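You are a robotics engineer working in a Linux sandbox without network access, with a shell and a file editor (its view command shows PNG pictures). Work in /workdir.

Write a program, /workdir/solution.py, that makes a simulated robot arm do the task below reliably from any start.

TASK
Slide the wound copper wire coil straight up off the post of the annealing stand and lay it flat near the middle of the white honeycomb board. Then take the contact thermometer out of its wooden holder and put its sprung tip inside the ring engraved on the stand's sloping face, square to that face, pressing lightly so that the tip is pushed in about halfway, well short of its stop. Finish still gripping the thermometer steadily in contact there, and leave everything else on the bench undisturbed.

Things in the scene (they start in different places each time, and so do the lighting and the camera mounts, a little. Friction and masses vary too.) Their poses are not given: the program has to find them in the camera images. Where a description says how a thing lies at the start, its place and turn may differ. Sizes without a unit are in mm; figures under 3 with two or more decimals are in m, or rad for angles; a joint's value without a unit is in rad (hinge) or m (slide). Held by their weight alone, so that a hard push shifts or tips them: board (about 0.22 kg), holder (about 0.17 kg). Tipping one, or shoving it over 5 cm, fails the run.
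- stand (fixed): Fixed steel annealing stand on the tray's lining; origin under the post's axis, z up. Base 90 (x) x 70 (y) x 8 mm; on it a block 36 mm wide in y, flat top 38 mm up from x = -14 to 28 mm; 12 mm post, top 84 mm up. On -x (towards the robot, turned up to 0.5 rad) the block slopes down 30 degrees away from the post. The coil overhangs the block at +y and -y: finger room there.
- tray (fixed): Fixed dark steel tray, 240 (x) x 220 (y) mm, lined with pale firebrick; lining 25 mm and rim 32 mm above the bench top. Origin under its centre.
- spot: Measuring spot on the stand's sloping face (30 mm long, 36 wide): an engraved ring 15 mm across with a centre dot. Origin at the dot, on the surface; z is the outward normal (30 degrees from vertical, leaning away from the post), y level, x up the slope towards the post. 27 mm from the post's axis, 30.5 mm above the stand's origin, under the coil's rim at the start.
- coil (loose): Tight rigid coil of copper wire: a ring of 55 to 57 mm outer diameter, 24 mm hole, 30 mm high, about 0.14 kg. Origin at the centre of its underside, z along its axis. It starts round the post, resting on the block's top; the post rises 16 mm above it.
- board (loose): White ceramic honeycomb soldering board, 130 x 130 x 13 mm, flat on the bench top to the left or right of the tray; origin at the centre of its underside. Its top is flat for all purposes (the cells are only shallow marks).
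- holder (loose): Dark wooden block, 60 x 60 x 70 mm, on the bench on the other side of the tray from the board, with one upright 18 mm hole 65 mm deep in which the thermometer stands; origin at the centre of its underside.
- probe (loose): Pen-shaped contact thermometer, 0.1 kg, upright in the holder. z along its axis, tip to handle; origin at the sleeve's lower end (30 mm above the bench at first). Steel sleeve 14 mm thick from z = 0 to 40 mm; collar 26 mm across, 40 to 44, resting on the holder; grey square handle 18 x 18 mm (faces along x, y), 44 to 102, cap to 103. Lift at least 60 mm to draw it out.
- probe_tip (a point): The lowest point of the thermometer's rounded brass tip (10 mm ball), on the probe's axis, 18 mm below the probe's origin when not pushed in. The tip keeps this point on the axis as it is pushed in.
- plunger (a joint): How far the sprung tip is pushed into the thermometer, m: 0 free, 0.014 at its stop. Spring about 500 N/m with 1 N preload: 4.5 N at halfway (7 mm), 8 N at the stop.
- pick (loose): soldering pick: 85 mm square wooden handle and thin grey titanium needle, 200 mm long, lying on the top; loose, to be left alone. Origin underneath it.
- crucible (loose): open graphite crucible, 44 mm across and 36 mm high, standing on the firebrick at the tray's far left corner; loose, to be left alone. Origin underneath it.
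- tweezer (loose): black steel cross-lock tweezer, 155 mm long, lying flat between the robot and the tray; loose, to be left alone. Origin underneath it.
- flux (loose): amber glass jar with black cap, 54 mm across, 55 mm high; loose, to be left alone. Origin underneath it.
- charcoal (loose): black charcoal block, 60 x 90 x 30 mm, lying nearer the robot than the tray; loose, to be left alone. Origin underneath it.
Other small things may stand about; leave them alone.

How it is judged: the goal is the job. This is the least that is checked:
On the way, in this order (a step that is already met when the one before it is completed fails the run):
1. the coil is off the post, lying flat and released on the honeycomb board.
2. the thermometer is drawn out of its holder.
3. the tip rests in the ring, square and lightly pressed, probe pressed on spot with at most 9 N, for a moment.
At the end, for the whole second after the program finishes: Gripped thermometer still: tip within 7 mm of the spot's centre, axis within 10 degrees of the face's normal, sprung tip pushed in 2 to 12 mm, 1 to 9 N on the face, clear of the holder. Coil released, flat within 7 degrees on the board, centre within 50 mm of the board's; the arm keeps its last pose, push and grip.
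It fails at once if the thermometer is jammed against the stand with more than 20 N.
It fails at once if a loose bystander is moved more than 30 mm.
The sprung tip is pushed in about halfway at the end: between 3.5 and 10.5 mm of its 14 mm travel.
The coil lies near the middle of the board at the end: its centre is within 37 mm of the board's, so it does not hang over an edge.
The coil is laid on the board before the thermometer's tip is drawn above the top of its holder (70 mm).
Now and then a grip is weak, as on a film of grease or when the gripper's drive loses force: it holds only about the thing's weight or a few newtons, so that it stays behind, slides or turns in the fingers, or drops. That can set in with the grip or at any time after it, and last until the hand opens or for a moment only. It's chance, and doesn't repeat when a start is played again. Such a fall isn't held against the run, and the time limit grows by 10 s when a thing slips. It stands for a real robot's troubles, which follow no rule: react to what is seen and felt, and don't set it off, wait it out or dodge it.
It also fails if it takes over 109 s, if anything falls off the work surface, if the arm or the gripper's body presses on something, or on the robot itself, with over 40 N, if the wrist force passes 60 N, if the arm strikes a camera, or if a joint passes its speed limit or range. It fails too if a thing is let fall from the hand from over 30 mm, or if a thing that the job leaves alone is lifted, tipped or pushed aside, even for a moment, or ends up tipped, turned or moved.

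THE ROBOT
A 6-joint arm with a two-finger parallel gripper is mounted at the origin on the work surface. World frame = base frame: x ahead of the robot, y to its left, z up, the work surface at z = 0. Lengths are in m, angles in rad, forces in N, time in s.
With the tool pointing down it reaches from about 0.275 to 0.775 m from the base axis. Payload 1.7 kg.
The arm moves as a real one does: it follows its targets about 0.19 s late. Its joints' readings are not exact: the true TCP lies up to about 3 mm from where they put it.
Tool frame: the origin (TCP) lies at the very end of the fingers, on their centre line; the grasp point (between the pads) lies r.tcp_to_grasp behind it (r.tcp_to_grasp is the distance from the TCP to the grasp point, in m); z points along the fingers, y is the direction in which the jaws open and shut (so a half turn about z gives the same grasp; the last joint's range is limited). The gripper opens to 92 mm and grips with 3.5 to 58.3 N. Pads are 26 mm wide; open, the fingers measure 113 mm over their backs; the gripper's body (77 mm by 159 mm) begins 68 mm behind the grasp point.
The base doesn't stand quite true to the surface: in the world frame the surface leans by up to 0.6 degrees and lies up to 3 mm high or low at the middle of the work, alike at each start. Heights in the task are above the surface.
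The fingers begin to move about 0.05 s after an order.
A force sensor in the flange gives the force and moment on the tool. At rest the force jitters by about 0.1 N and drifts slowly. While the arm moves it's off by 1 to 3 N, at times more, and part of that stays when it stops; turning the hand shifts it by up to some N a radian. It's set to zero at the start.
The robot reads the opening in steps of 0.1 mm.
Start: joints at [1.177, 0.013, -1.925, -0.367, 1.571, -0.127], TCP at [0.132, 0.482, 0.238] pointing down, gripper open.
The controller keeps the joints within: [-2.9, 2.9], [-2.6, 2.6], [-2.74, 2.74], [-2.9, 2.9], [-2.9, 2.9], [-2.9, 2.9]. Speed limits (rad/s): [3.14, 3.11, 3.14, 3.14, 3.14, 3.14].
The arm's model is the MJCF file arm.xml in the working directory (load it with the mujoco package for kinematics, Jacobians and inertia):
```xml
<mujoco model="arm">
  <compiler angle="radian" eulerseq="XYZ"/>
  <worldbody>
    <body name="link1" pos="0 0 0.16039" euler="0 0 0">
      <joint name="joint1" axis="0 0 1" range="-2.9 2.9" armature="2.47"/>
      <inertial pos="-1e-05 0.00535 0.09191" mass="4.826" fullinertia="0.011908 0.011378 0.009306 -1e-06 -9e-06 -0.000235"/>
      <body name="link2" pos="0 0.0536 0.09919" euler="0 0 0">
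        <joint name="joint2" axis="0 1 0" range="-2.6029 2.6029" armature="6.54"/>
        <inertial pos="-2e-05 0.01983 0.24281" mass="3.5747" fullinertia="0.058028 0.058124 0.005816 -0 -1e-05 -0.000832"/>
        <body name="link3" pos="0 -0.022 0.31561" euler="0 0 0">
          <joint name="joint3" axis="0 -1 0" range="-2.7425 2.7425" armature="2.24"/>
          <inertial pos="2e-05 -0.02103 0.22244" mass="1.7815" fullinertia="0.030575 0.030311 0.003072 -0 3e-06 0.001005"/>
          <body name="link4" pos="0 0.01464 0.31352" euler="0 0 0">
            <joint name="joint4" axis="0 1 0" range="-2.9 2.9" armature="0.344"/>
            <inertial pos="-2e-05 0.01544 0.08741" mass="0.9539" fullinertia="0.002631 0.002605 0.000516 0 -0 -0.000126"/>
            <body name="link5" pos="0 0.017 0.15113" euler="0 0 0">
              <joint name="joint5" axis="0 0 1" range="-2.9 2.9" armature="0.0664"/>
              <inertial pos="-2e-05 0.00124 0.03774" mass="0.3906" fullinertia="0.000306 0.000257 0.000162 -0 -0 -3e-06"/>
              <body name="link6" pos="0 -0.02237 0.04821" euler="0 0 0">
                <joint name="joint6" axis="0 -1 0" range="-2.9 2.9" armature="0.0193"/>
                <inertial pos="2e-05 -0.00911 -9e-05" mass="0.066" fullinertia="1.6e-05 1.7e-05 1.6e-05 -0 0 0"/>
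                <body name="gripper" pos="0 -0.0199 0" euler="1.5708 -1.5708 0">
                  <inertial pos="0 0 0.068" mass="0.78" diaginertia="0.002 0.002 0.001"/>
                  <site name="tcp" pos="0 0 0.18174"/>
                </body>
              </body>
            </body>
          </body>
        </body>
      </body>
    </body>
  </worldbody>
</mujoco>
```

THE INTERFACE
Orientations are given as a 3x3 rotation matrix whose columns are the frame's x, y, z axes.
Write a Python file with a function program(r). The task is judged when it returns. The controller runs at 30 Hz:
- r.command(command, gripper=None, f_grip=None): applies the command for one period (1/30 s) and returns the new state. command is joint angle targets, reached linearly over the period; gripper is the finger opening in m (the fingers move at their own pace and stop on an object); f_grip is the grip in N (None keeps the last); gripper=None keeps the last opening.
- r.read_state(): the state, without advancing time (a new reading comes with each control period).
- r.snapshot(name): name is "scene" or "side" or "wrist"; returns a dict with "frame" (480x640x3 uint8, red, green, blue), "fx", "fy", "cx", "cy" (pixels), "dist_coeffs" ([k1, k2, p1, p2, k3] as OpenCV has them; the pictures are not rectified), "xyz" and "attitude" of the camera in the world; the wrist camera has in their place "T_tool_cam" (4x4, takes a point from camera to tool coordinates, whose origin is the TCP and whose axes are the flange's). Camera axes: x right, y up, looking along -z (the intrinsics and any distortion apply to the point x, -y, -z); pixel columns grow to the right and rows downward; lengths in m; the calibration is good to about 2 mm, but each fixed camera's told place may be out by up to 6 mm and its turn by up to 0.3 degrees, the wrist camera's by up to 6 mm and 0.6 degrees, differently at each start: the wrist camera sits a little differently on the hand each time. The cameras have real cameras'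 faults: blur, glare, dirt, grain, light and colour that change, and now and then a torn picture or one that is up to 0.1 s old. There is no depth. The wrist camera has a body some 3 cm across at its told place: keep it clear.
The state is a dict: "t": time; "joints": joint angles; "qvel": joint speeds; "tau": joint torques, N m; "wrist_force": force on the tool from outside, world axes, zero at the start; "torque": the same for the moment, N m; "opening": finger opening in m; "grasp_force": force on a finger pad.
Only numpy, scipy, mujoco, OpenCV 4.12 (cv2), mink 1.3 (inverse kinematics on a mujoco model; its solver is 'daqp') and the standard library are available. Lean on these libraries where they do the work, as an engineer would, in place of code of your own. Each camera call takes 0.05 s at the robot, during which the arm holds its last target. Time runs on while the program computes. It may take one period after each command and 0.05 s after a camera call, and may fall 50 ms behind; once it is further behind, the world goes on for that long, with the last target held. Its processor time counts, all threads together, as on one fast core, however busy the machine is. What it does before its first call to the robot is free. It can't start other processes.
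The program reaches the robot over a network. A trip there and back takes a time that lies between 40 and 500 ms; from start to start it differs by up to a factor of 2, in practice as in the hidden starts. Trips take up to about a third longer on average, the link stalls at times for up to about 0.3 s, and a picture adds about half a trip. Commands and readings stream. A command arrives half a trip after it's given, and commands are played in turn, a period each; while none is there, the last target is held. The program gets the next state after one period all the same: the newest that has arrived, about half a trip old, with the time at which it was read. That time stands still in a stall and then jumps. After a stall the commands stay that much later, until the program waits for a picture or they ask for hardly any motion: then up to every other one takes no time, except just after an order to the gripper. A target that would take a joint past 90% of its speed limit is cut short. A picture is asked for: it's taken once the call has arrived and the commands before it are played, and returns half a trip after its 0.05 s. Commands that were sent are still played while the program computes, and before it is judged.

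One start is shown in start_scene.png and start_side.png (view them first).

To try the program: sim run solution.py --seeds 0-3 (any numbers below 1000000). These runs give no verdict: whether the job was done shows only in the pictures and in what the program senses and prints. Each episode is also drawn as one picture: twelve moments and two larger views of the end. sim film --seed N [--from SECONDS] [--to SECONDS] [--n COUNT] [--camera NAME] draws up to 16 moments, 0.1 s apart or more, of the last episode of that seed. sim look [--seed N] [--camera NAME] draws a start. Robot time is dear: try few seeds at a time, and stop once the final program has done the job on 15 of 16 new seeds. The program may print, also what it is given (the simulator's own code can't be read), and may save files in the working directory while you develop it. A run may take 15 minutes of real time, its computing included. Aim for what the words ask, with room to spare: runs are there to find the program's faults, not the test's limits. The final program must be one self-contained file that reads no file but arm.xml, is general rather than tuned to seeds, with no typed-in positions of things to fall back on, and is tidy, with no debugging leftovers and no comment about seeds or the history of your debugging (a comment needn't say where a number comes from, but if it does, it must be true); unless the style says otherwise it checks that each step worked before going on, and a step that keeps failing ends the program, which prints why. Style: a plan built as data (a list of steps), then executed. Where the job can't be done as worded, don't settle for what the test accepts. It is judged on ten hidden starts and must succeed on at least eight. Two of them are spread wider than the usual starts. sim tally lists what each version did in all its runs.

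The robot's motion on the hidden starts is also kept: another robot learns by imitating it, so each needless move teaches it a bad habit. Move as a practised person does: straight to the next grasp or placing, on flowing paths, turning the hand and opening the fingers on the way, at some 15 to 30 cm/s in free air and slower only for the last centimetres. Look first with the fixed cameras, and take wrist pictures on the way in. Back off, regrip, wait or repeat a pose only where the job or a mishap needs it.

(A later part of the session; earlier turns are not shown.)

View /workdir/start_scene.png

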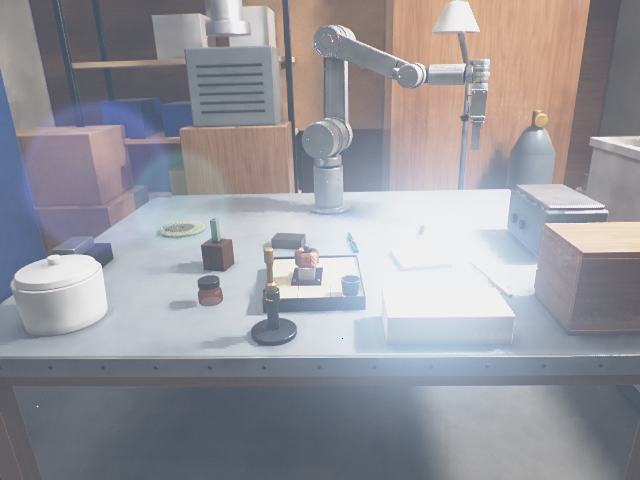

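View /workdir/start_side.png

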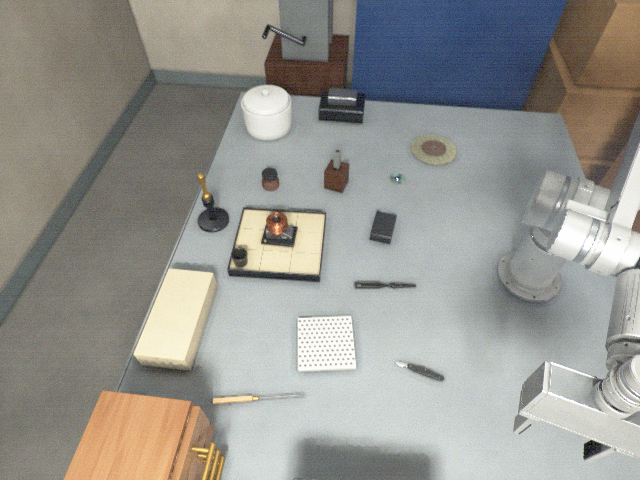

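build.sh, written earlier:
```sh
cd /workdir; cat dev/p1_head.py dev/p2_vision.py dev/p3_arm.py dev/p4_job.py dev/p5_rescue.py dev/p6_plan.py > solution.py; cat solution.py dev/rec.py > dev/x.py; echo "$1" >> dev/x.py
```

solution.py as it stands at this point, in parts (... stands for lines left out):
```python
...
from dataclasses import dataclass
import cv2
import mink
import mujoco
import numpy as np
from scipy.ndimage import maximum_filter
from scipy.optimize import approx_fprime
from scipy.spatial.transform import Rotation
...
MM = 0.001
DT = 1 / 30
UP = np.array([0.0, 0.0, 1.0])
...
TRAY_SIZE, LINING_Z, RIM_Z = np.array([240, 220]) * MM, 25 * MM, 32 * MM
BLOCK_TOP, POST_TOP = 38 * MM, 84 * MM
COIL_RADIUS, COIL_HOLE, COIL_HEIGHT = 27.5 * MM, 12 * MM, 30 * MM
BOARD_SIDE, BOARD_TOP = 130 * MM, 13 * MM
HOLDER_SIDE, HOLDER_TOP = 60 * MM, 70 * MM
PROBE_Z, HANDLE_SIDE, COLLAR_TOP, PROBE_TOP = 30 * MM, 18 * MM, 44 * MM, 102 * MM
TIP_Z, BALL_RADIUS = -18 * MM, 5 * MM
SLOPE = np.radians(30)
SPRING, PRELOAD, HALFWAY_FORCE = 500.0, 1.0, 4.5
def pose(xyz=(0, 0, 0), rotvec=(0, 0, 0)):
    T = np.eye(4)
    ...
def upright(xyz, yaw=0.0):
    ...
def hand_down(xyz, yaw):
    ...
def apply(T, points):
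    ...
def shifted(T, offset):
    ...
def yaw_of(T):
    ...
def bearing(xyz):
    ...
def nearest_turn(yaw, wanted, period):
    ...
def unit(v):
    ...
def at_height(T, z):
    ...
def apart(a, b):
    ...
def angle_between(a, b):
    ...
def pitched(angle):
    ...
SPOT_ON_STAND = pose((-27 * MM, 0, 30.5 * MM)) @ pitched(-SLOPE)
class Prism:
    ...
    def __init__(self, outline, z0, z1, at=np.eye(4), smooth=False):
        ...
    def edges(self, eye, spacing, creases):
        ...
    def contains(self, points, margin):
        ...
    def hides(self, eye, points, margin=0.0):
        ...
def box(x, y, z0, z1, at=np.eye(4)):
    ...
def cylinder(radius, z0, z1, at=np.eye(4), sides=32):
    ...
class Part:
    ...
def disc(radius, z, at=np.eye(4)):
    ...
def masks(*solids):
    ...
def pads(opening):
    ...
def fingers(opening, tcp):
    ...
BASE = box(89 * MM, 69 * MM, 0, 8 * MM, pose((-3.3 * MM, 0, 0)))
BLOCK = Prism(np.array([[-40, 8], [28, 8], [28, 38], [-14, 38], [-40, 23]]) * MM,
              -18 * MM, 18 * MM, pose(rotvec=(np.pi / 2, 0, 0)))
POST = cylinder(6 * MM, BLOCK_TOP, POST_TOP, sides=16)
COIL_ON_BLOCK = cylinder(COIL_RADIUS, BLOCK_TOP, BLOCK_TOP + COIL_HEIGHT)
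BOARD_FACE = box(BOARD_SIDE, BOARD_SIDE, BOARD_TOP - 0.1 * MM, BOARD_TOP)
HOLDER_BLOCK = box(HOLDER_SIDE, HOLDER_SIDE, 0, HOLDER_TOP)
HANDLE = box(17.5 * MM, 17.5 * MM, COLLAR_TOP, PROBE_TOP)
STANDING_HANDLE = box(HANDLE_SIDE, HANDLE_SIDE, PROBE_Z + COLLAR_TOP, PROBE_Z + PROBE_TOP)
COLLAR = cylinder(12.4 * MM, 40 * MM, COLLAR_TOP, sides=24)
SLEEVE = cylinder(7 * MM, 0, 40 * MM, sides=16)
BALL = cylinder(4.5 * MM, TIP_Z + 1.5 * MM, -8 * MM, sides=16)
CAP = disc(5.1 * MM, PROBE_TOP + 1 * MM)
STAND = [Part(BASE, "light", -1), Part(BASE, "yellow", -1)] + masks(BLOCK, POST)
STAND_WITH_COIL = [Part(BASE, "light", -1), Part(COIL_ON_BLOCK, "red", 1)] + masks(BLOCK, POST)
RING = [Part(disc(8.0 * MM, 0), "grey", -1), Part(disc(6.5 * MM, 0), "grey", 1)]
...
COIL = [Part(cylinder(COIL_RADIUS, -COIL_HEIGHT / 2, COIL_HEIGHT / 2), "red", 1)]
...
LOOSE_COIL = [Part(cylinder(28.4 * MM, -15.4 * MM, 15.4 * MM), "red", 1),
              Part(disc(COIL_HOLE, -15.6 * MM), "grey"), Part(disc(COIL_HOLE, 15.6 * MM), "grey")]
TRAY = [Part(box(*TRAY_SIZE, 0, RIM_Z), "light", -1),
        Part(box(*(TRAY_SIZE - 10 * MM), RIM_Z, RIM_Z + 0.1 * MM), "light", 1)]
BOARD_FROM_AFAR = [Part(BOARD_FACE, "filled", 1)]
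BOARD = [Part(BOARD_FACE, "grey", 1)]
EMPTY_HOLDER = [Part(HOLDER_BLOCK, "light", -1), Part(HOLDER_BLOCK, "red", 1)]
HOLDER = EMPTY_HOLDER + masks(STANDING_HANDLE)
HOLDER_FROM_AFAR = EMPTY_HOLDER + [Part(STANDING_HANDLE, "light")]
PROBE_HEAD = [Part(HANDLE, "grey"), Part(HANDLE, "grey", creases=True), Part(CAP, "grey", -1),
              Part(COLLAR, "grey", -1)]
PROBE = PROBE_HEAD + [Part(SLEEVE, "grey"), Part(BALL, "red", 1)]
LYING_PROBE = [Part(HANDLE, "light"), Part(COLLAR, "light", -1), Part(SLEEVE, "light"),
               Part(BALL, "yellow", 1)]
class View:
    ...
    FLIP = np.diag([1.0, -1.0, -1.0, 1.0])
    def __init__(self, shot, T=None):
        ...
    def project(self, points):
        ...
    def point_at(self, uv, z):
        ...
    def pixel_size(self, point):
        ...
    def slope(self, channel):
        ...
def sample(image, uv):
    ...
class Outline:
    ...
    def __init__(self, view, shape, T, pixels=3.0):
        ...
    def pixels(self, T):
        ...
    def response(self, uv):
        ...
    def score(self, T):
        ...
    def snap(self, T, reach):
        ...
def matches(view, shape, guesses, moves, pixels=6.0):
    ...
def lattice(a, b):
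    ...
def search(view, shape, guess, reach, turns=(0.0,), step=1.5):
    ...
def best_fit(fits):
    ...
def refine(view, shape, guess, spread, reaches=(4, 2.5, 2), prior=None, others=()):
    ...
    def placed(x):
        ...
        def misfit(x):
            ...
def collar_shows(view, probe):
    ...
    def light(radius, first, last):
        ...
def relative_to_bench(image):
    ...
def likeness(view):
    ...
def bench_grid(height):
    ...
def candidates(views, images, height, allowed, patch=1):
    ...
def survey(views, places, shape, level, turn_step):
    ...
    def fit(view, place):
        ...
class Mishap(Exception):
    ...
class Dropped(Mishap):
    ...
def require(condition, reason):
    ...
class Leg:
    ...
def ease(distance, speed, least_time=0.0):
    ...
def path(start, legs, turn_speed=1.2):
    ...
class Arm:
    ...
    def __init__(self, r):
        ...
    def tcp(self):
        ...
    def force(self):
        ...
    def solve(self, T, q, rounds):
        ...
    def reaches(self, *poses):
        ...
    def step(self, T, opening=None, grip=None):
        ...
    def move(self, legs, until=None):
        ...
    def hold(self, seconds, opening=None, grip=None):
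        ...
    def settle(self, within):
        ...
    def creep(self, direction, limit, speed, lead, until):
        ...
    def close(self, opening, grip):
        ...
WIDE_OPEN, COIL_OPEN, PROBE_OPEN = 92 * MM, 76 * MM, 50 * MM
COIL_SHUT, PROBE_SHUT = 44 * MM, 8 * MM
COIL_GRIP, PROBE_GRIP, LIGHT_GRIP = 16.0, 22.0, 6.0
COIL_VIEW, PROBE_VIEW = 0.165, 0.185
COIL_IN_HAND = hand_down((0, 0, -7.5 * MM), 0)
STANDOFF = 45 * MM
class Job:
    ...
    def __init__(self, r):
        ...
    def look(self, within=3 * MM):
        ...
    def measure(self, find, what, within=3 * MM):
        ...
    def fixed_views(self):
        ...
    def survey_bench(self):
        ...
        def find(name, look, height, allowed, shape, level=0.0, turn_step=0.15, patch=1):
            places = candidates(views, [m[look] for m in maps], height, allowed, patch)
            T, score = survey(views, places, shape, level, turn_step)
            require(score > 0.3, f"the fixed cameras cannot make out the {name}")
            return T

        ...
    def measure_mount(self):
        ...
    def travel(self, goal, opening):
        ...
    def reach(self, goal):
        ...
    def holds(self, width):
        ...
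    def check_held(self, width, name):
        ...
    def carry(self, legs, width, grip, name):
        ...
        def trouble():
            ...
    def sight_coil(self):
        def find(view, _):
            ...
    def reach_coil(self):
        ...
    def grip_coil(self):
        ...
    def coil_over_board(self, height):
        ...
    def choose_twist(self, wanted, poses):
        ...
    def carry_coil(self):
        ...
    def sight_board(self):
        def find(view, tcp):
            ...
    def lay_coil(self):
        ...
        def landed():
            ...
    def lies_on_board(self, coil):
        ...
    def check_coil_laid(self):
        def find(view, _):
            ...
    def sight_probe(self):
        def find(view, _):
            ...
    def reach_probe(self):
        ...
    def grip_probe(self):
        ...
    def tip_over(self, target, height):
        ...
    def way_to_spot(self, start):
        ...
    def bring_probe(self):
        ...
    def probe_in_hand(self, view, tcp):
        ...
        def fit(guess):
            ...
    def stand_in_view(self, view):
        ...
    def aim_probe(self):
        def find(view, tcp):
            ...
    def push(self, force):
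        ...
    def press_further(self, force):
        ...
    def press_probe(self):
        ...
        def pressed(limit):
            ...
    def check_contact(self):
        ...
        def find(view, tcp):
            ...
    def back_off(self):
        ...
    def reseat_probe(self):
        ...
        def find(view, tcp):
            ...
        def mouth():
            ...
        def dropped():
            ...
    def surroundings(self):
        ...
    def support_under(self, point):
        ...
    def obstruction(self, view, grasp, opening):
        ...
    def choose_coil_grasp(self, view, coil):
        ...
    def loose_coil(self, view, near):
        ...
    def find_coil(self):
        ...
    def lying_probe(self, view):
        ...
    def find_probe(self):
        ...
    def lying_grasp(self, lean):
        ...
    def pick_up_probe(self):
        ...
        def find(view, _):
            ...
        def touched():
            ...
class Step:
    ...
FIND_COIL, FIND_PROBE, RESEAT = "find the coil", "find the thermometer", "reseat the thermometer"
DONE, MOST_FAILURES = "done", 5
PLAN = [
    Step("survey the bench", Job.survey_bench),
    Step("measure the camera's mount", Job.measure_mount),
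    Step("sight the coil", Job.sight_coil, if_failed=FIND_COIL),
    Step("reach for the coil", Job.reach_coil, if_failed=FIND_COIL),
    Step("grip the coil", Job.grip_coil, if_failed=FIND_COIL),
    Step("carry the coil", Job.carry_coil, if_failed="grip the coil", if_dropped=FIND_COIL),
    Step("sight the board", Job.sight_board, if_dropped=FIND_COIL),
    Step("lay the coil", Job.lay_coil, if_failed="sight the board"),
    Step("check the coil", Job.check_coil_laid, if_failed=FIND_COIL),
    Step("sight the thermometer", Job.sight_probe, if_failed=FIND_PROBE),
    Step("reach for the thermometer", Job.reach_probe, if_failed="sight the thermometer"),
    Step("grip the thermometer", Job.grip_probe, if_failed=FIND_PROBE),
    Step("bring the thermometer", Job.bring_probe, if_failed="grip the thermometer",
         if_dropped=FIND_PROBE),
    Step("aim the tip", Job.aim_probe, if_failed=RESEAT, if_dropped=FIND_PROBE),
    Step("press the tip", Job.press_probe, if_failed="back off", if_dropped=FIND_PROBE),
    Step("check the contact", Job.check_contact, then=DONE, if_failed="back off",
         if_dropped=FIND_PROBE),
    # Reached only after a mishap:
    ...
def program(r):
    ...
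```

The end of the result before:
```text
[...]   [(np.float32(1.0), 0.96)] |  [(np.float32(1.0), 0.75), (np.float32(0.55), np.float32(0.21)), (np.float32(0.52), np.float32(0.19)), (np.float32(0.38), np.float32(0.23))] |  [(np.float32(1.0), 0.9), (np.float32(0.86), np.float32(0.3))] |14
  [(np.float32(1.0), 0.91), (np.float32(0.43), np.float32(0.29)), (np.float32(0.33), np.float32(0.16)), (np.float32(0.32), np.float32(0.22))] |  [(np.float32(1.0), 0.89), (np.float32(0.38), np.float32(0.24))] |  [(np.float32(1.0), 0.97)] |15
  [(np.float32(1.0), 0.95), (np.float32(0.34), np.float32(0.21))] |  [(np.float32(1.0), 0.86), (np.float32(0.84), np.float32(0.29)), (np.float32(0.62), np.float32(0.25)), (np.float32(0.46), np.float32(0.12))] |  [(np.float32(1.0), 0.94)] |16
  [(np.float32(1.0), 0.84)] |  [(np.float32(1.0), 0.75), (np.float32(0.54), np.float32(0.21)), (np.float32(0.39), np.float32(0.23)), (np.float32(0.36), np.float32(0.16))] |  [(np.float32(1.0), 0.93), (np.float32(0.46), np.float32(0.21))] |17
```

```bash
cd /workdir; sed -i 's/require(score > 0.3, f"the fixed/require(score > 0.33, f"the fixed/' dev/p4_job.py; sh dev/build.sh; wc -l solution.py; awk 'length>110{print FILENAME":"FNR": "length}' dev/p[1-6]*.py; cat dev/p4_job.py
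```

```bash
cd /workdir; cat dev/p5_rescue.py; sed -n 1,200p dev/p3_arm.py
```

```text
1299 solution.py
dev/p5_rescue.py:47: 112
dev/p5_rescue.py:48: 113
dev/p5_rescue.py:94: 111
dev/p5_rescue.py:112: 120
dev/p5_rescue.py:113: 114
dev/p5_rescue.py:117: 111
dev/p5_rescue.py:124: 125
dev/p5_rescue.py:141: 119
dev/p5_rescue.py:174: 113
dev/p5_rescue.py:223: 115
dev/p5_rescue.py:237: 116

# ---------------------------------------------------------------- the job

WIDE_OPEN, COIL_OPEN, PROBE_OPEN = 92 * MM, 76 * MM, 50 * MM
COIL_SHUT, PROBE_SHUT = 44 * MM, 8 * MM
COIL_GRIP, PROBE_GRIP, LIGHT_GRIP = 16.0, 22.0, 6.0
COIL_VIEW, PROBE_VIEW = 0.165, 0.185
COIL_IN_HAND = hand_down((0, 0, -7.5 * MM), 0)
STANDOFF = 45 * MM


class Job:
    """What is known about the bench and the hand, and the steps that act on it."""

    def __init__(self, r):
        self.r, self.arm = r, Arm(r)
        self.first_views = self.overview = self.mount = self.tray = None
        self.stand = self.spot = self.board = self.holder = self.coil = self.probe = None
        self.in_hand = None
        self.twist, self.collar_gap = 0.0, 5 * MM
        self.lost_at = None
        self.searched = []
        self.unloaded = []
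        self.misses = 0

    # -- looking

    def look(self, within=3 * MM):
        """A wrist picture with the arm at rest, and the tool's pose in it."""
        self.arm.settle(within)
        shot = self.r.snapshot("wrist")
        self.arm.state = self.r.read_state()
        tcp = self.arm.tcp()
        view = View(shot, tcp @ self.mount)
        view.hand = fingers(self.arm.state["opening"], tcp)
        return view, tcp

    def measure(self, find, what, within=3 * MM):
        """The result of find(view, tcp), with a fresh picture if it gives None."""
        for _ in range(2):
            found = find(*self.look(within))
            if found is not None:
                return found
        raise Mishap(f"the wrist camera cannot make out {what}")

    def fixed_views(self):
        return [View(self.r.snapshot(name)) for name in ("side", "scene")]

    def survey_bench(self):
        views = self.first_views = self.fixed_views()
        maps = [likeness(view) for view in views]

        def find(name, look, height, allowed, shape, level=0.0, turn_step=0.15, patch=1):
            places = candidates(views, [m[look] for m in maps], height, allowed, patch)
            T, score = survey(views, places, shape, level, turn_step)
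            require(score > 0.33, f"the fixed cameras cannot make out the {name}")
            return T

        self.stand = find("stand", "copper", LINING_Z + BLOCK_TOP + 0.7 * COIL_HEIGHT,
                          lambda p: np.abs(p[..., 1]) < 0.25, STAND_WITH_COIL, LINING_Z)
        middle = self.stand[1, 3]
        self.holder = find("holder", "wood", 0.6 * HOLDER_TOP,
                           lambda p: np.abs(p[..., 1] - middle) > 0.11, HOLDER_FROM_AFAR)
        side = np.sign(middle - self.holder[1, 3])
        self.board = find("board", "cells", BOARD_TOP, lambda p: (p[..., 1] - middle) * side > 0.13,
                          BOARD_FROM_AFAR, turn_step=0.1, patch=25)

    def measure_mount(self):
        shot = self.r.snapshot("wrist")
        told = np.array(shot["T_tool_cam"])
        view, shape = View(shot, told), pads(self.r.read_state()["opening"])
        T = search(view, shape, np.eye(4), 12 * MM, step=2)
        T, score = refine(view, shape, T, (4 * MM,) * 3 + (0.002,) * 3, (8, 5, 3, 2), np.eye(4))
        require(score > 0.7, "the wrist camera cannot make out the finger pads")
        self.mount = np.linalg.inv(T) @ told

    # -- handling

    def travel(self, goal, opening):
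        """With an empty hand: rise clear of what stands near and go over to a goal up high."""
        here = self.arm.target
        rise = goal[2, 3] - 20 * MM - here[2, 3]
        legs = [Leg(shifted(here, rise * UP))] if rise > 10 * MM else []
        self.arm.move(legs + [Leg(goal, blend=max(10 * MM, rise - 70 * MM), opening=opening)])

    def reach(self, goal):
        """Slide the open fingers round a thing, giving way if they meet something."""
        arm, start = self.arm, self.arm.target
        if Rotation.from_matrix(goal[:3, :3] @ start[:3, :3].T).magnitude() > 0.65:
            arm.move([Leg(goal @ pose((0, 0, -70 * MM)), 0.2)])
            arm.settle(5 * MM)
            start = arm.target
        rest = arm.force()
        legs = [Leg(goal @ pose((0, 0, -15 * MM)), 0.2), Leg(goal, 0.07, blend=8 * MM)]
        if not arm.move(legs, until=lambda: (arm.force() - rest) @ goal[:3, 2] < -10):
            arm.move([Leg(start, 0.2)])
            raise Mishap("the fingers met something on the way in")
        arm.settle(10 * MM)

    def holds(self, width):
        return abs(self.arm.state["opening"] - width) < 4 * MM

    def check_held(self, width, name):
        if not self.holds(width):
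            self.lost_at = self.arm.tcp()
            raise Dropped(f"the {name} slipped out of the fingers")

    def carry(self, legs, width, grip, name):
        """Lift and carry a thing. If the grip is felt to fade as it leaves its seat, set it back."""
        arm, seat = self.arm, self.arm.target

        def trouble():
            faded = arm.state["grasp_force"] < 0.55 * grip
            return not self.holds(width) or (faded and arm.target[2, 3] < seat[2, 3] + 35 * MM
                                             and apart(arm.target, seat) < 1 * MM)

        if arm.move(legs, trouble):
            return
        self.check_held(width, name)
        arm.step(arm.target, grip=LIGHT_GRIP)
        arm.move([Leg(seat, 0.1)])
        arm.hold(0.2)
        arm.hold(0.35, width + 18 * MM)
        raise Mishap(f"the grip on the {name} faded")

    # -- the coil

    def sight_coil(self):
        def find(view, _):
            stand = search(view, STAND_WITH_COIL, self.stand, 30 * MM, (-0.15, 0, 0.15), step=2.5)
            stand, base_seen = refine(view, STAND + masks(COIL_ON_BLOCK), stand,
                                      (0.01, 0.01, 0, 0, 0, 0.1), (6, 3, 2))
            coil = search(view, COIL, stand @ pose((0, 0, BLOCK_TOP + COIL_HEIGHT / 2)), 7 * MM)
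            coil, coil_seen = refine(view, COIL, coil, (4 * MM, 4 * MM, 0, 0, 0, 0))
            return (stand, coil) if base_seen > 0.3 and coil_seen > 0.45 else None

        self.travel(hand_down((*self.stand[:2, 3], COIL_VIEW), yaw_of(self.stand)), WIDE_OPEN)
        self.stand, self.coil = self.measure(find, "the coil on its post")
        self.in_hand = COIL_IN_HAND

    def reach_coil(self):
        self.reach(self.coil @ np.linalg.inv(self.in_hand))

    def grip_coil(self):
        width = self.arm.close(COIL_SHUT, COIL_GRIP)
        if not self.holds(2 * COIL_RADIUS):
            self.lost_at = self.arm.tcp()
            self.arm.hold(0.3, COIL_OPEN)
            raise Mishap(f"the fingers closed to {width / MM:.0f} mm, not on the coil")

    def coil_over_board(self, height):
        """The tool pose that holds the coil level, `height` above the board's middle."""
        centre = self.board[:3, 3] + (BOARD_TOP + height + COIL_HEIGHT / 2) * UP
        return upright(centre, self.twist) @ np.linalg.inv(self.in_hand)

    def choose_twist(self, wanted, poses):
        """Turn the held thing about its own axis no more than it takes to reach poses()."""
        for turn in (0, 0.6, -0.6, 1.2, -1.2, 1.7, -1.7, 0):
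            self.twist = wanted + turn
            if self.arm.reaches(*poses()):
                break

    def carry_coil(self):
        self.choose_twist(yaw_of(self.arm.target), lambda: [self.coil_over_board(0)])
        here, over = self.arm.target, self.coil_over_board(20 * MM)
        clear = min(self.stand[2, 3] + POST_TOP + COIL_HEIGHT,
                    max(here[2, 3], over[2, 3]) + 0.6 * apart(here, over) + 15 * MM)
        legs = [Leg(at_height(here, clear + 20 * MM), 0.15),
                Leg(at_height(over, clear - 10 * MM), blend=20 * MM),
                Leg(over, 0.2, blend=min(50 * MM, 0.25 * apart(here, over)))]
        self.carry(legs, 2 * COIL_RADIUS, COIL_GRIP, "coil")

    def sight_board(self):
        def find(view, tcp):
            self.check_held(2 * COIL_RADIUS, "coil")
            held = tcp @ self.in_hand
            coil = matches(view, COIL, [held], np.arange(4, -24, -1.5)[:, None] * MM * UP)[0]
            coil, seen = refine(view, COIL, coil, (2 * MM, 1 * MM, 8 * MM, 0, 0, 0), (4, 3, 2), held)
            if seen < 0.4:
                moves = lattice(range(-14, 15, 2), range(-16, 25, 2)) * MM @ tcp[:3, [0, 2]].T
                coil, _ = refine(view, COIL, matches(view, COIL, [held], moves)[0], (4 * MM,) * 3 + (0,) * 3)
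            view.hand.append(cylinder(COIL_RADIUS, -COIL_HEIGHT / 2, COIL_HEIGHT / 2, coil))
            for reach in (20 * MM, 60 * MM):
                board = search(view, BOARD, self.board, reach, (-0.06, 0, 0.06), step=2.5)
                board, seen = refine(view, BOARD, board, (0.01, 0.01, 4 * MM, 0, 0, 0.1), (8, 4, 2))
                if seen > 0.45:
                    return board, np.linalg.inv(tcp) @ coil
            return None

        self.board, self.in_hand = self.measure(find, "the board", 5 * MM)

    def lay_coil(self):
        arm, rest = self.arm, self.arm.force()[2]

        def landed():
            return arm.force()[2] > rest + 3 or not self.holds(2 * COIL_RADIUS)

        arm.move([Leg(self.coil_over_board(2 * MM), 0.07)])
        require(arm.creep(-UP, 14 * MM, 0.012, 3.5 * MM, landed), "the coil did not meet the board")
        self.lost_at = arm.tcp()
        arm.step(at_height(arm.target, arm.tcp()[2, 3] + 1 * MM))
        arm.hold(0.07)
        arm.hold(0.25, COIL_OPEN)

    def lies_on_board(self, coil):
        off = apply(np.linalg.inv(self.board), coil[:3, 3]) - (BOARD_TOP + COIL_HEIGHT / 2) * UP
        return np.hypot(*off[:2]) < 22 * MM and abs(off[2]) < 7 * MM and coil[2, 2] > 0.99

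    def check_coil_laid(self):
        def find(view, _):
            coil = search(view, COIL, self.board @ pose((0, 0, BOARD_TOP + COIL_HEIGHT / 2)),
                          20 * MM, step=3)
            coil, seen = refine(view, COIL, coil, (0.01, 0.01, 2 * MM, 0, 0, 0), (6, 3, 2))
            return coil if seen > 0.55 and self.lies_on_board(coil) else None

        self.coil = self.measure(find, "the coil flat on the board's middle", 6 * MM)
        self.lost_at = None

    # -- the thermometer

    def sight_probe(self):
        def find(view, _):
            holder = search(view, HOLDER, self.holder, 33 * MM, (-0.15, 0, 0.15), step=2.5)
            holder, block_seen = refine(view, HOLDER, holder, (0.01, 0.01, 1 * MM, 0, 0, 0.1), (6, 3, 2))
            standing = holder @ pose((0, 0, PROBE_Z))
            probe = search(view, PROBE_HEAD, standing, 3 * MM, np.arange(-0.75, 0.8, 0.125))
            probe, head_seen = refine(view, PROBE_HEAD, probe, (2 * MM, 2 * MM, 0, 0, 0, 0.1))
            if block_seen > 0.35 and head_seen > 0.42:
                return holder, probe
            # Until it has been handled it can only be standing in the holder's hole.
            return (holder, standing) if block_seen > 0.45 and self.probe is None else None

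        yaw = nearest_turn(yaw_of(self.holder), yaw_of(self.stand), np.pi / 2)
        self.travel(hand_down((*self.holder[:2, 3], PROBE_VIEW), yaw), PROBE_OPEN)
        self.holder, probe = self.measure(find, "the thermometer in its holder")
        self.probe = upright(probe[:3, 3], nearest_turn(yaw_of(probe), yaw, np.pi / 2))

    def reach_probe(self):
        """Come down round the handle, slanted if a straight grip would fold the elbow too far."""
        self.spot, self.twist = self.stand @ SPOT_ON_STAND, 0.0
        for slant in np.arange(0, 0.8, 0.15):
            height = COLLAR_TOP + self.collar_gap + 13 * MM * np.sin(slant)
            grasp = pose((0, 0, height + 15 * MM)) @ pitched(slant) @ hand_down((0, 0, -15 * MM), 0)
            self.in_hand = np.linalg.inv(grasp)
            grasp = self.probe @ grasp
            way = [T for T, _ in path(grasp, self.way_to_spot(grasp))]
            if self.arm.reaches(*way[:30:-12], self.tip_over(self.spot, 0)):
                break
        self.reach(grasp)

    def grip_probe(self):
        width = self.arm.close(PROBE_SHUT, PROBE_GRIP)
        if not self.holds(HANDLE_SIDE):
            self.lost_at = self.arm.tcp()
            self.collar_gap += 3 * MM
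            self.arm.hold(0.3, PROBE_OPEN)
            raise Mishap(f"the fingers closed to {width / MM:.0f} mm, not on the handle")
        self.misses = 0

    def tip_over(self, target, height):
        """The tool pose that holds the thermometer along a frame's z, its free tip `height` up."""
        return target @ upright((0, 0, height - TIP_Z), self.twist) @ np.linalg.inv(self.in_hand)

    def way_to_spot(self, start):
        top = at_height(start, self.holder[2, 3] + 0.205)
        legs = [Leg(top, 0.18)]
        if top[:3, 0] @ unit(top[:3, 3] * [1, 1, 0]) < -0.1:
            # Unwind first: the shortest turn could run the last joint into its limit.
            legs.append(Leg(hand_down(top[:3, 3], bearing(top[:3, 3])), blend=40 * MM))
        return legs + [Leg(self.tip_over(self.spot, STANDOFF + 45 * MM), blend=20 * MM),
                       Leg(self.tip_over(self.spot, STANDOFF), 0.15, blend=45 * MM)]

    def bring_probe(self):
        self.spot = self.stand @ SPOT_ON_STAND
        self.choose_twist(0, lambda: [self.tip_over(self.spot, h) for h in (0, STANDOFF)])
        self.carry(self.way_to_spot(self.arm.target), HANDLE_SIDE, PROBE_GRIP, "thermometer")

    def probe_in_hand(self, view, tcp):
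        """The thermometer's pose in the tool frame, however it has slid or turned, or None."""
        def fit(guess):
            T, seen = refine(view, PROBE, guess, (2 * MM, 0.3 * MM, 2 * MM, 0.003, 0.015, 0))
            return T, seen - min(0.06, 2 * angle_between(T[:3, 2], held[:3, 2]))

        self.check_held(HANDLE_SIDE, "thermometer")
        held, pivot = tcp @ self.in_hand, tcp @ pose((0, 0, -self.r.tcp_to_grasp))
        view.hand.append(cylinder(6 * MM, BLOCK_TOP, POST_TOP, self.stand))
        for turns, across, along in ((3, 4, range(-8, 9, 2)), (20, 13, range(-26, 47, 2))):
            guesses = [pivot @ pitched(0.035 * k) @ np.linalg.inv(pivot) @ held
                       for k in range(-turns, turns + 1)]
            moves = lattice(range(-across, across + 1), along) * MM @ tcp[:3, [0, 2]].T
            probe, seen = best_fit(map(fit, [held] + matches(view, PROBE, guesses, moves)[:2]))
            if seen > 0.52:
                break
        view.hand[-1:] = [cylinder(13 * MM, 40 * MM, PROBE_TOP, probe),
                          cylinder(7 * MM, -10 * MM, 40 * MM, probe)]
        return np.linalg.inv(tcp) @ probe if seen > 0.38 else None

    def stand_in_view(self, view):
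        """The stand's pose in a view past the thermometer, or None."""
        stand = search(view, STAND, self.stand, 7 * MM)
        stand, seen = refine(view, STAND, stand, (4 * MM, 4 * MM, 0, 0, 0, 0.01))
        return stand if seen > 0.4 else None

    def aim_probe(self):
        def find(view, tcp):
            in_hand, stand = self.probe_in_hand(view, tcp), self.stand_in_view(view)
            if stand is not None:
                self.stand = stand
            spot = self.stand @ SPOT_ON_STAND
            ring = search(view, RING, spot, (6 if stand is None else 4) * MM, step=0.7)
            ring, seen = refine(view, RING, ring, (2 * MM, 2 * MM, 0, 0, 0, 0), (2, 1.5))
            if in_hand is None or (seen < 0.4 and stand is None):
                return None
            return in_hand, ring if seen >= 0.4 else spot

        in_hand, self.spot = self.measure(find, "the thermometer and the ring", 2.5 * MM)
        turned = np.degrees(angle_between(in_hand[:3, 2], self.in_hand[:3, 2]))
        self.in_hand = in_hand
        require(turned < 20, f"the thermometer has turned {turned:.0f} degrees in the fingers")
        if turned > 5:
            self.arm.move([Leg(self.tip_over(self.spot, 30 * MM), 0.1)])
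            self.arm.settle(3 * MM)

    def push(self, force):
        """How hard the tip presses, given a reading of the force sensor."""
        return force @ self.spot[:3, 2] - np.median(self.unloaded)

    def press_further(self, force):
        """Move along the normal by as much as brings the spring from `force` to halfway."""
        arm, normal = self.arm, self.spot[:3, 2]
        under_way = (arm.tcp()[:3, 3] - arm.target[:3, 3]) @ normal
        further = (HALFWAY_FORCE - force) / SPRING - under_way
        arm.move([Leg(shifted(arm.target, -further * normal), 0.015)])

    def press_probe(self):
        arm, normal = self.arm, self.spot[:3, 2]
        self.unloaded = [arm.force() @ normal]

        def pressed(limit):
            self.check_held(HANDLE_SIDE, "thermometer")
            if self.push(arm.force()) < PRELOAD:
                self.unloaded.append(arm.force() @ normal)
            return self.push(arm.force()) > limit

        arm.move([Leg(self.tip_over(self.spot, 6 * MM), 0.08),
                  Leg(self.tip_over(self.spot, -3 * MM), 0.018, blend=5 * MM)],
                 until=lambda: pressed(HALFWAY_FORCE))
        require(arm.creep(-normal, 25 * MM, 0.012, 5.5 * MM, lambda: pressed(2.2)),
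                "the tip did not meet the face")
        self.press_further(self.push(arm.force()))

    def check_contact(self):
        """See that the tip is in the ring and square, and trim the push if the feel is off."""
        def find(view, tcp):
            in_hand, stand = self.probe_in_hand(view, tcp), self.stand_in_view(view)
            if stand is not None:
                self.stand, self.spot = stand, stand @ np.linalg.inv(self.stand) @ self.spot
            return None if in_hand is None else (in_hand, np.linalg.inv(self.spot) @ tcp @ in_hand)

        for _ in range(10):
            self.in_hand, probe = self.measure(find, "the thermometer in the fingers", 1.5 * MM)
            force = self.push(self.arm.hold(0.25))
            self.check_held(HANDLE_SIDE, "thermometer")
            off = np.linalg.norm(probe[:3, 3] - probe[2, 3] / probe[2, 2] * probe[:3, 2])
            lean = np.degrees(angle_between(probe[:3, 2], UP))
            state = f"the tip is {off / MM:.1f} mm from the dot and {lean:.1f} degrees off square"
            require(off < 4.5 * MM and lean < 6, state)
            if abs(force - HALFWAY_FORCE) < 0.8:
                print(f"{state}, pressed with {force:.1f} N")
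                return
            self.press_further(force)
        raise Mishap(f"the push does not settle ({force:.1f} N)")
```

```text
    # -- after a mishap

    def back_off(self):
        """Lift the tip off the face and line it up afresh; repeated misses call for a new grip."""
        self.misses += 1
        self.arm.move([Leg(shifted(self.arm.target, 20 * MM * self.spot[:3, 2]), 0.08),
                       Leg(self.tip_over(self.spot, 18 * MM), 0.08, blend=8 * MM)])
        require(self.misses < 3, "the thermometer does not stay put in the fingers")
        self.arm.settle(2 * MM)

    def reseat_probe(self):
        """Stand the thermometer in its holder again, so that it can be gripped afresh."""
        def find(view, tcp):
            in_hand = self.probe_in_hand(view, tcp)
            holder, seen = refine(view, EMPTY_HOLDER, search(view, EMPTY_HOLDER, self.holder, 6 * MM),
                                  (4 * MM, 4 * MM, 0, 0, 0, 0.05))
            return (in_hand, holder) if in_hand is not None and seen > 0.3 else None

        def mouth():
            return upright(self.holder[:3, 3] + HOLDER_TOP * UP, yaw_of(self.stand))

        def dropped():
            return not self.holds(HANDLE_SIDE)

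        self.choose_twist(0, lambda: [self.tip_over(mouth(), h) for h in (-55 * MM, 45 * MM)])
        arm, over = self.arm, self.tip_over(mouth(), 45 * MM)
        top = max(arm.target[2, 3] + 50 * MM, over[2, 3] + 20 * MM)
        arm.move([Leg(at_height(arm.target, top), 0.15), Leg(at_height(over, top), 0.2, blend=15 * MM),
                  Leg(over, 0.1, blend=20 * MM)], dropped)
        for height in (12 * MM, 8 * MM):
            self.in_hand, self.holder = self.measure(find, "the thermometer over its holder")
            arm.move([Leg(self.tip_over(mouth(), height), 0.08)], dropped)
        rest = arm.hold(0.4)[2]
        stuck = arm.creep(-UP, 36 * MM, 0.025, 10 * MM, lambda: arm.force()[2] > rest + 2.5)
        require(not stuck, "the thermometer does not enter its holder")
        arm.move([Leg(self.tip_over(mouth(), TIP_Z - 35 * MM), 0.06)])
        arm.hold(0.2)
        arm.hold(0.3, PROBE_OPEN)

    def surroundings(self):
        """The solids that the hand must keep clear of when it reaches for a fallen thing."""
        if self.tray is None:
            view = self.first_views[0]
            tray = search(view, TRAY, upright((*self.stand[:2, 3], 0)), 80 * MM, np.arange(-0.4, 0.41, 0.05))
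            self.tray, _ = refine(view, TRAY, tray, (0.01, 0.01, 0, 0, 0, 0.1), (2, 1.5))
        x, y = TRAY_SIZE / 2
        rims = [box(6 * MM, 2 * y, 0, RIM_Z, self.tray @ pose((side * (x - 3 * MM), 0, 0))) for side in (-1, 1)]
        rims += [box(2 * x, 6 * MM, 0, RIM_Z, self.tray @ pose((0, side * (y - 3 * MM), 0))) for side in (-1, 1)]
        return rims + [
            box(*TRAY_SIZE, 0, LINING_Z, self.tray),
            cylinder(30 * MM, 0, LINING_Z + 36 * MM, self.tray @ pose((x - 32 * MM, y - 32 * MM, 0))),
            box(90 * MM, 70 * MM, 0, 8 * MM, self.stand @ pose((-3 * MM, 0, 0))),
            box(68 * MM, 36 * MM, 0, BLOCK_TOP, self.stand @ pose((-6 * MM, 0, 0))),
            cylinder(6 * MM, 0, POST_TOP, self.stand),
            box(BOARD_SIDE, BOARD_SIDE, 0, BOARD_TOP, self.board),
            box(HOLDER_SIDE, HOLDER_SIDE, 0, HOLDER_TOP, self.holder),
            cylinder(13 * MM, 0, PROBE_Z + PROBE_TOP, self.holder)]

    def support_under(self, point):
        """The height of the flat surface under a point: lining, board or bench."""
        for frame, size, top in ((self.tray, TRAY_SIZE, LINING_Z), (self.board, BOARD_SIDE, BOARD_TOP)):
            if np.all(np.abs(apply(np.linalg.inv(frame), point)[:2]) < size / 2):
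                return frame[2, 3] + top
        return min((self.stand, self.board, self.holder),
                   key=lambda T: apart(T, pose(point)) + (T is self.stand))[2, 3] * 0.7

    def obstruction(self, view, grasp, opening):
        """How badly a grasp is in the way of known solids, and of dark things in the picture."""
        if not self.arm.reaches(grasp, shifted(grasp, 70 * MM * UP)):
            return np.inf
        across, along = lattice(np.linspace(-13, 13, 5), [2, 6, 11]).T * MM
        tips = np.vstack([np.c_[across, side * (opening / 2 + along), 0 * across] for side in (-1, 1)])
        body = np.c_[lattice(np.linspace(-39, 39, 9), np.linspace(-80, 80, 17)) * MM, np.full(153, -79 * MM)]
        hand = np.vstack([tips - k * 10 * MM * UP for k in range(8)] + [body, body - 15 * MM * UP])
        points = apply(grasp, hand)
        struck = sum(solid.contains(points, 2 * MM).sum() for solid in self.surroundings())
        light = view.channels["light"]
        under = sample(light, view.project(apply(grasp, tips))[None])[0]
        return struck + np.sum(under < np.median(light[:300]) - 0.6) / 3

    def choose_coil_grasp(self, view, coil):
        """The grasp from which a coil at any tilt can be laid level; sets coil and in_hand."""
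        axis = coil[:3, 2] * np.sign(coil[2, 2])
        tilt, outward = angle_between(axis, UP), bearing(coil[:3, 3])
        options = []
        if tilt < 0.2:
            for turn in np.arange(-1.5, 1.6, 0.25):
                options.append((upright(coil[:3, 3], outward + turn), COIL_IN_HAND, abs(turn)))
        else:
            for up in (axis, -axis) if tilt > 1.3 else (axis,):
                yaw = nearest_turn(bearing(up), outward, np.pi)
                lean = np.arctan2(up[0] * np.cos(yaw) + up[1] * np.sin(yaw), up[2])
                for share in (0.5, 0.35, 0.65) if tilt > 0.7 else (1.0, 0.5, 0.0):
                    grasp = pitched((share - 1) * lean) @ hand_down((0, 0, -3 * MM - 4 * MM * (share == 1)), 0)
                    options.append((upright(coil[:3, 3], yaw) @ pitched(lean), np.linalg.inv(grasp),
                                    len(options) * 0.2))
        costs = [cost + self.obstruction(view, T @ np.linalg.inv(in_hand), COIL_OPEN)
                 for T, in_hand, cost in options]
        require(min(costs) < np.inf, "the coil lies out of reach")
        self.coil, self.in_hand, _ = options[np.argmin(costs)]

    def loose_coil(self, view, near):
        """The pose of a coil lying anyhow near a place, or None."""
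        copper = cv2.blur(np.clip(view.channels["red"] - np.median(view.channels["red"]), 0, 0.8), (31, 31))
        found = candidates([view], [copper], near[2], lambda p: (np.linalg.norm(p - near, axis=-1) < 0.09)
                           & (np.linalg.norm(p[..., :2] - self.holder[:2, 3], axis=-1) > 0.045), patch=7)
        if not found:
            return None
        pixel, floor = view.project(found[0][1]), self.support_under(found[0][1])
        ticks = np.arange(-9, 9.1, 1.5) * MM
        moves = lattice(ticks, ticks) @ np.eye(3)[:2]
        flat = [pose(view.point_at(pixel, z + COIL_HEIGHT / 2)) for z in (0, BOARD_TOP, LINING_Z, LINING_Z + BLOCK_TOP)]
        leaning = [upright(view.point_at(pixel, floor + rise), yaw) @ pitched(tilt) for rise in (25 * MM, 40 * MM)
                   for tilt in (0.4, 0.8, 1.2, 1.57) for yaw in np.arange(0, 6.2, np.pi / 6)]
        level, level_seen = refine(view, LOOSE_COIL, matches(view, LOOSE_COIL, flat, moves)[0],
                                   (4 * MM, 4 * MM, 4 * MM, 0, 0, 0), (5, 3, 2))
        tilted, tilted_seen = best_fit(refine(view, LOOSE_COIL, T, (4 * MM,) * 3 + (0.2, 0.2, 0), (6, 4, 3, 2))
                                       for T in matches(view, LOOSE_COIL, leaning, moves)[:5])
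        if max(level_seen, tilted_seen) < 0.45:
            return None
        coil = tilted if tilted_seen > level_seen + 0.06 else level
        # Its size in the picture is a poor guide to its height: go by what it rests on.
        upward = abs(coil[2, 2])
        resting = self.support_under(coil[:3, 3]) + COIL_HEIGHT / 2 * upward + COIL_RADIUS * np.sqrt(1 - min(upward, 1) ** 2)
        if abs(coil[2, 3] - resting) < 18 * MM:
            coil[:3, 3] = view.point_at(view.project(coil[:3, 3]), resting)
        return coil

    def find_coil(self):
        """Find the coil wherever it has got to, and say which step takes it from there."""
        lost_at, self.lost_at = self.lost_at, None
        if lost_at is not None and apart(lost_at, self.stand) < 12 * MM:
            return "sight the coil"
        self.surroundings()
        if lost_at is not None and lost_at[2, 3] < 60 * MM:
            place = np.r_[lost_at[:2, 3], 30 * MM]
        else:
            self.travel(at_height(self.arm.target, max(COIL_VIEW, self.arm.target[2, 3])), WIDE_OPEN)
            views = self.fixed_views()
            ruled_out = np.array([self.holder[:2, 3]] + self.searched)
            places = candidates(views, [likeness(view)["copper"] for view in views], 40 * MM, lambda p: np.linalg.norm(
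                p[..., None, :2] - ruled_out, axis=-1).min(-1) > 55 * MM)
            require(places, "the fixed cameras cannot find the coil")
            place = places[0][1]
        self.travel(hand_down((*place[:2], COIL_VIEW), bearing(place)), COIL_OPEN)
        for _ in range(3):
            view, _ = self.look()
            coil = self.loose_coil(view, place)
            if coil is None:
                continue
            if np.linalg.norm(coil[:2, 3] - place[:2]) < 30 * MM:
                break
            place = coil[:3, 3]
            self.travel(hand_down((*place[:2], COIL_VIEW), bearing(place)), COIL_OPEN)
        if coil is None:
            self.searched.append(place[:2])
            raise Mishap("the coil is not where it seemed to be")
        if self.lies_on_board(coil):
            return "sight the thermometer"
        if apart(coil, self.stand) < 10 * MM and abs(coil[2, 2]) > 0.98:
            return "sight the coil"
        self.choose_coil_grasp(view, coil)
        return "reach for the coil"

    def lying_probe(self, view):
        """The pose of a thermometer lying anywhere in a view, found by its brass ball, or None."""
        brass = view.channels["red"] + view.channels["yellow"]
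        brass = cv2.GaussianBlur(brass, (0, 0), 2.5) - cv2.GaussianBlur(brass, (0, 0), 7)
        brass[420:] = 0
        peaks = np.argwhere((brass == maximum_filter(brass, 15)) & (brass > 0.03))
        lying = pitched(-np.pi / 2) @ pose((0, 0, -TIP_Z - BALL_RADIUS))
        guesses = []
        for row, column in sorted(peaks, key=lambda p: -brass[tuple(p)])[:14]:
            ball = view.point_at((column, row), self.support_under(view.point_at((column, row), 0.02)) + 14 * MM)
            for sector in np.arange(12) * np.pi / 6:
                outline = Outline(view, LYING_PROBE, upright(ball, sector) @ lying, pixels=5)
                poses = [upright(ball, sector + turn) @ lying for turn in np.arange(-0.25, 0.26, 0.025)]
                if len(outline.points) > 30:
                    scores = outline.response(np.stack([outline.pixels(T) for T in poses], 1))[1].mean(0)
                    guesses.append((poses[scores.argmax()], scores.max()))
        guesses = sorted(guesses, key=lambda guess: -guess[1] * collar_shows(view, guess[0]))[:6]
        fits = [refine(view, LYING_PROBE, T, (4 * MM,) * 3 + (0.05, 0.05, 0), (6, 4, 2)) for T, _ in guesses]
        probe, seen = best_fit([(None, 0.0)] + [(T, seen * collar_shows(view, T)) for T, seen in fits])
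        return probe if seen > 0.42 else None

    def find_probe(self):
        """Find the thermometer wherever it has got to, and say which step takes it from there."""
        lost_at, self.lost_at = self.lost_at, None
        if lost_at is not None and apart(lost_at, self.holder) < 12 * MM and lost_at[2, 3] > HOLDER_TOP:
            return "sight the thermometer"
        self.surroundings()
        place = (self.holder if lost_at is None else lost_at)[:3, 3]
        for offset in ((-0.03, 0), (-0.13, 0), (0.07, 0.1), (0.07, -0.1)):
            over = apply(upright(place, bearing(place)), (*offset, 0))
            over[:2] *= np.clip(np.hypot(*over[:2]), 0.32, 0.72) / np.hypot(*over[:2])
            self.travel(hand_down((*over[:2], 0.22), bearing(over)), WIDE_OPEN)
            self.overview, _ = self.look()
            self.probe = self.lying_probe(self.overview)
            if self.probe is not None:
                return "pick up the thermometer"
        raise Mishap("the thermometer is nowhere to be seen")

    def lying_grasp(self, lean):
        """The tool pose for the lying thermometer's handle, leaning back from its tip."""
        handle = apply(self.probe, (0, 0, 61 * MM))
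        axis, outward = -self.probe[:3, 2], bearing(handle) - 0.1
        yaw = outward + np.clip(nearest_turn(bearing(axis), outward, 2 * np.pi) - outward, -2.75, 2.75)
        grasp = upright(handle, yaw) @ pitched(-lean) @ hand_down((0, 0, -1 * MM), 0)
        probe = upright(handle, yaw) @ pitched(-np.pi / 2 - np.arcsin(axis[2])) @ pose((0, 0, -61 * MM))
        self.in_hand = np.linalg.inv(grasp) @ probe
        return grasp, yaw

    def pick_up_probe(self):
        """Bring the fingers round the lying handle, slanted so that the tip can still be aimed."""
        def find(view, _):
            probe = matches(view, LYING_PROBE, [self.probe @ pitched(k * 0.1) for k in range(-3, 4)],
                            lattice(*[np.arange(-12, 13) * MM] * 2) @ self.probe[:3, :2].T)[0]
            probe, seen = refine(view, LYING_PROBE, probe, (5 * MM,) * 3 + (0.1, 0.1, 0), (8, 5, 3, 2),
                                 others=[self.overview])
            return probe if seen > 0.3 else None

        arm, opening = self.arm, 42 * MM
        cost, lean = min((self.obstruction(self.overview, shifted(self.lying_grasp(lean)[0], 3 * MM * UP), opening)
                          - 4 * lean, lean) for lean in (0.78, 0.55, 0.35, 0.15))
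        require(cost < np.inf, "the thermometer lies out of reach")
        grasp, yaw = self.lying_grasp(lean)
        self.lost_at = grasp
        arm.move([Leg(hand_down((*grasp[:2, 3], COIL_VIEW), yaw), opening=opening),
                  Leg(shifted(grasp, 70 * MM * UP), 0.15, blend=40 * MM)])
        self.probe = self.measure(find, "the fallen thermometer")
        grasp, _ = self.lying_grasp(lean)
        rest = arm.force()[2]

        def touched():
            return arm.force()[2] > rest + 3

        arm.move([Leg(shifted(grasp, 40 * MM * UP), 0.1), Leg(shifted(grasp, 8 * MM * UP), 0.06, 15 * MM)], touched)
        if arm.creep(-UP, 8 * MM, 0.012, 3 * MM, touched):
            stopped = arm.tcp()[2, 3] + 1.5 * MM
            arm.move([Leg(at_height(arm.target, stopped), 0.05)])
            require(stopped < grasp[2, 3] + 9 * MM, "the fingers met something on the way in")
            self.in_hand = np.linalg.inv(arm.target) @ grasp @ self.in_hand
        arm.hold(0.2)


# ---------------------------------------------------------------- motion

class Mishap(Exception):
    """A step's check has failed."""


class Dropped(Mishap):
    """The thing has left the fingers."""


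def require(condition, reason):
    if not condition:
        raise Mishap(reason)


@dataclass
class Leg:
    """A straight move. It starts, with its order to the fingers if it has one, once the leg
    before has `blend` metres or less to go."""
    goal: np.ndarray
    speed: float = 0.28
    blend: float = 0.0
    opening: float = None


def ease(distance, speed, least_time=0.0):
    """The share of a move done after each period: smooth ramps round a steady speed."""
    ramp = float(np.clip(1.6 * speed, 0.2, 0.45))
    cruise = max(distance / speed, least_time)
    if cruise < ramp:
        cruise = ramp = max(np.sqrt(cruise * ramp), 0.1)
    t = (np.arange(np.ceil((cruise + ramp) / DT)) + 0.5) * DT
    rate = np.sin(np.pi / 2 * np.clip(np.minimum(t, cruise + ramp - t) / ramp, 0, 1)) ** 2
    return np.cumsum(rate) / rate.sum()


def path(start, legs, turn_speed=1.2):
    """Tool poses and finger orders, one a period. Legs that overlap in time add up to a rounded corner."""
    moves, orders, here, first, to_go = [], {}, start, 0, np.zeros(0)
    for leg in legs:
        slide = leg.goal[:3, 3] - here[:3, 3]
        turn = Rotation.from_matrix(leg.goal[:3, :3] @ here[:3, :3].T).as_rotvec()
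        share = ease(np.linalg.norm(slide), leg.speed, np.linalg.norm(turn) / turn_speed)
        first += max(np.count_nonzero(to_go >= leg.blend), len(to_go) - len(share))
        moves.append((first, share, slide, turn))
        if leg.opening is not None:
            orders[first] = leg.opening
        here, to_go = leg.goal, (1 - share) * max(np.linalg.norm(slide), 0.1 * np.linalg.norm(turn))
    for tick in range(first + len(to_go)):
        T = start.copy()
        for begin, share, slide, turn in moves:
            done = share[min(tick - begin, len(share) - 1)] if tick >= begin else 0.0
            T[:3, :3] = pose(rotvec=done * turn)[:3, :3] @ T[:3, :3]
            T[:3, 3] += done * slide
        yield T, orders.get(tick)


class Arm:
    """Streams tool poses to the robot and keeps its latest readings."""

    def __init__(self, r):
        self.r = r
        model = mujoco.MjModel.from_xml_path("arm.xml")
        self.solver, self.measured = mink.Configuration(model), mink.Configuration(model)
        self.task = mink.FrameTask("tcp", "site", position_cost=1.0, orientation_cost=0.3,
                                   lm_damping=0.1)
        self.limits = [mink.ConfigurationLimit(model)]
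        self.state = r.read_state()
        self.q = np.array(self.state["joints"])
        self.target = self.tcp()

    def tcp(self):
        self.measured.update(np.array(self.state["joints"]))
        return self.measured.get_transform_frame_to_world("tcp", "site").as_matrix()

    def force(self):
        return np.array(self.state["wrist_force"])

    def solve(self, T, q, rounds):
        """Joint angles near q for a tool pose, or None if it is out of reach."""
        self.solver.update(q)
        self.task.set_target(mink.SE3.from_matrix(T))
        for _ in range(rounds):
            velocity = mink.solve_ik(self.solver, [self.task], DT, "daqp", 1e-7, limits=self.limits)
            self.solver.integrate_inplace(velocity, DT)
        return self.solver.q if np.linalg.norm(self.task.compute_error(self.solver)) < 0.005 else None

    def reaches(self, *poses):
        """Whether the arm can take the poses without being stretched out or folded into itself."""
        for T in poses:
            outward = bearing(T[:3, 3])
            twist = outward - nearest_turn(yaw_of(T), outward, 2 * np.pi)
            q = self.solve(T, np.array([outward, 0.4, -2.0, -0.8, np.pi / 2, np.clip(twist, -2.8, 2.8)]), 20)
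            if q is None or not -2.66 < q[2] < -0.5 or abs(q[3]) > 2.45:
                return False
        return True

    def step(self, T, opening=None, grip=None):
        q = self.solve(T, self.q, 2)
        require(q is not None, "the move leads out of the arm's reach")
        self.q, self.target = q, T
        self.state = self.r.command(q, opening, grip)

    def move(self, legs, until=None):
        """Follow the legs; False if `until` cut the move short."""
        for T, opening in path(self.target, legs):
            self.step(T, opening)
            if until and until():
                return False
        return True

    def hold(self, seconds, opening=None, grip=None):
        """Stay put; returns the mean force over the time."""
        forces = []
        for _ in range(round(seconds / DT)):
            self.step(self.target, opening, grip)
            opening = grip = None
            forces.append(self.force())
        return np.mean(forces, axis=0)

    def settle(self, within):
        """Wait for the readings to come near the target; the link's delay lets the rest die away."""
        for _ in range(round(1.2 / DT)):
            self.step(self.target)
            if np.linalg.norm(self.tcp()[:3, 3] - self.target[:3, 3]) < within:
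                break

    def creep(self, direction, limit, speed, lead, until):
        """Feel along a line until something is felt; False if nothing is within `limit`.

        The orders never run more than `lead` ahead of the readings, so that the overshoot is
        the same however slow the link is.
        """
        start, gone = self.target, 0.0
        for _ in range(round(12 / DT)):
            if until():
                return True
            reached = (self.tcp()[:3, 3] - start[:3, 3]) @ direction
            if reached > limit - 0.5 * MM:
                break
            gone = min(limit, gone + np.clip(12 * (reached + lead - gone), 0, speed) * DT)
            self.step(shifted(start, gone * direction))
        return False

    def close(self, opening, grip):
        """Close the fingers and return the width at which they stop."""
        self.hold(0.2, opening, grip)
        for _ in range(round(2 / DT)):
            if self.state["grasp_force"] > 0.6 * grip or self.state["opening"] < opening + 1 * MM:
                break
            self.step(self.target)
        return self.state["opening"]
```

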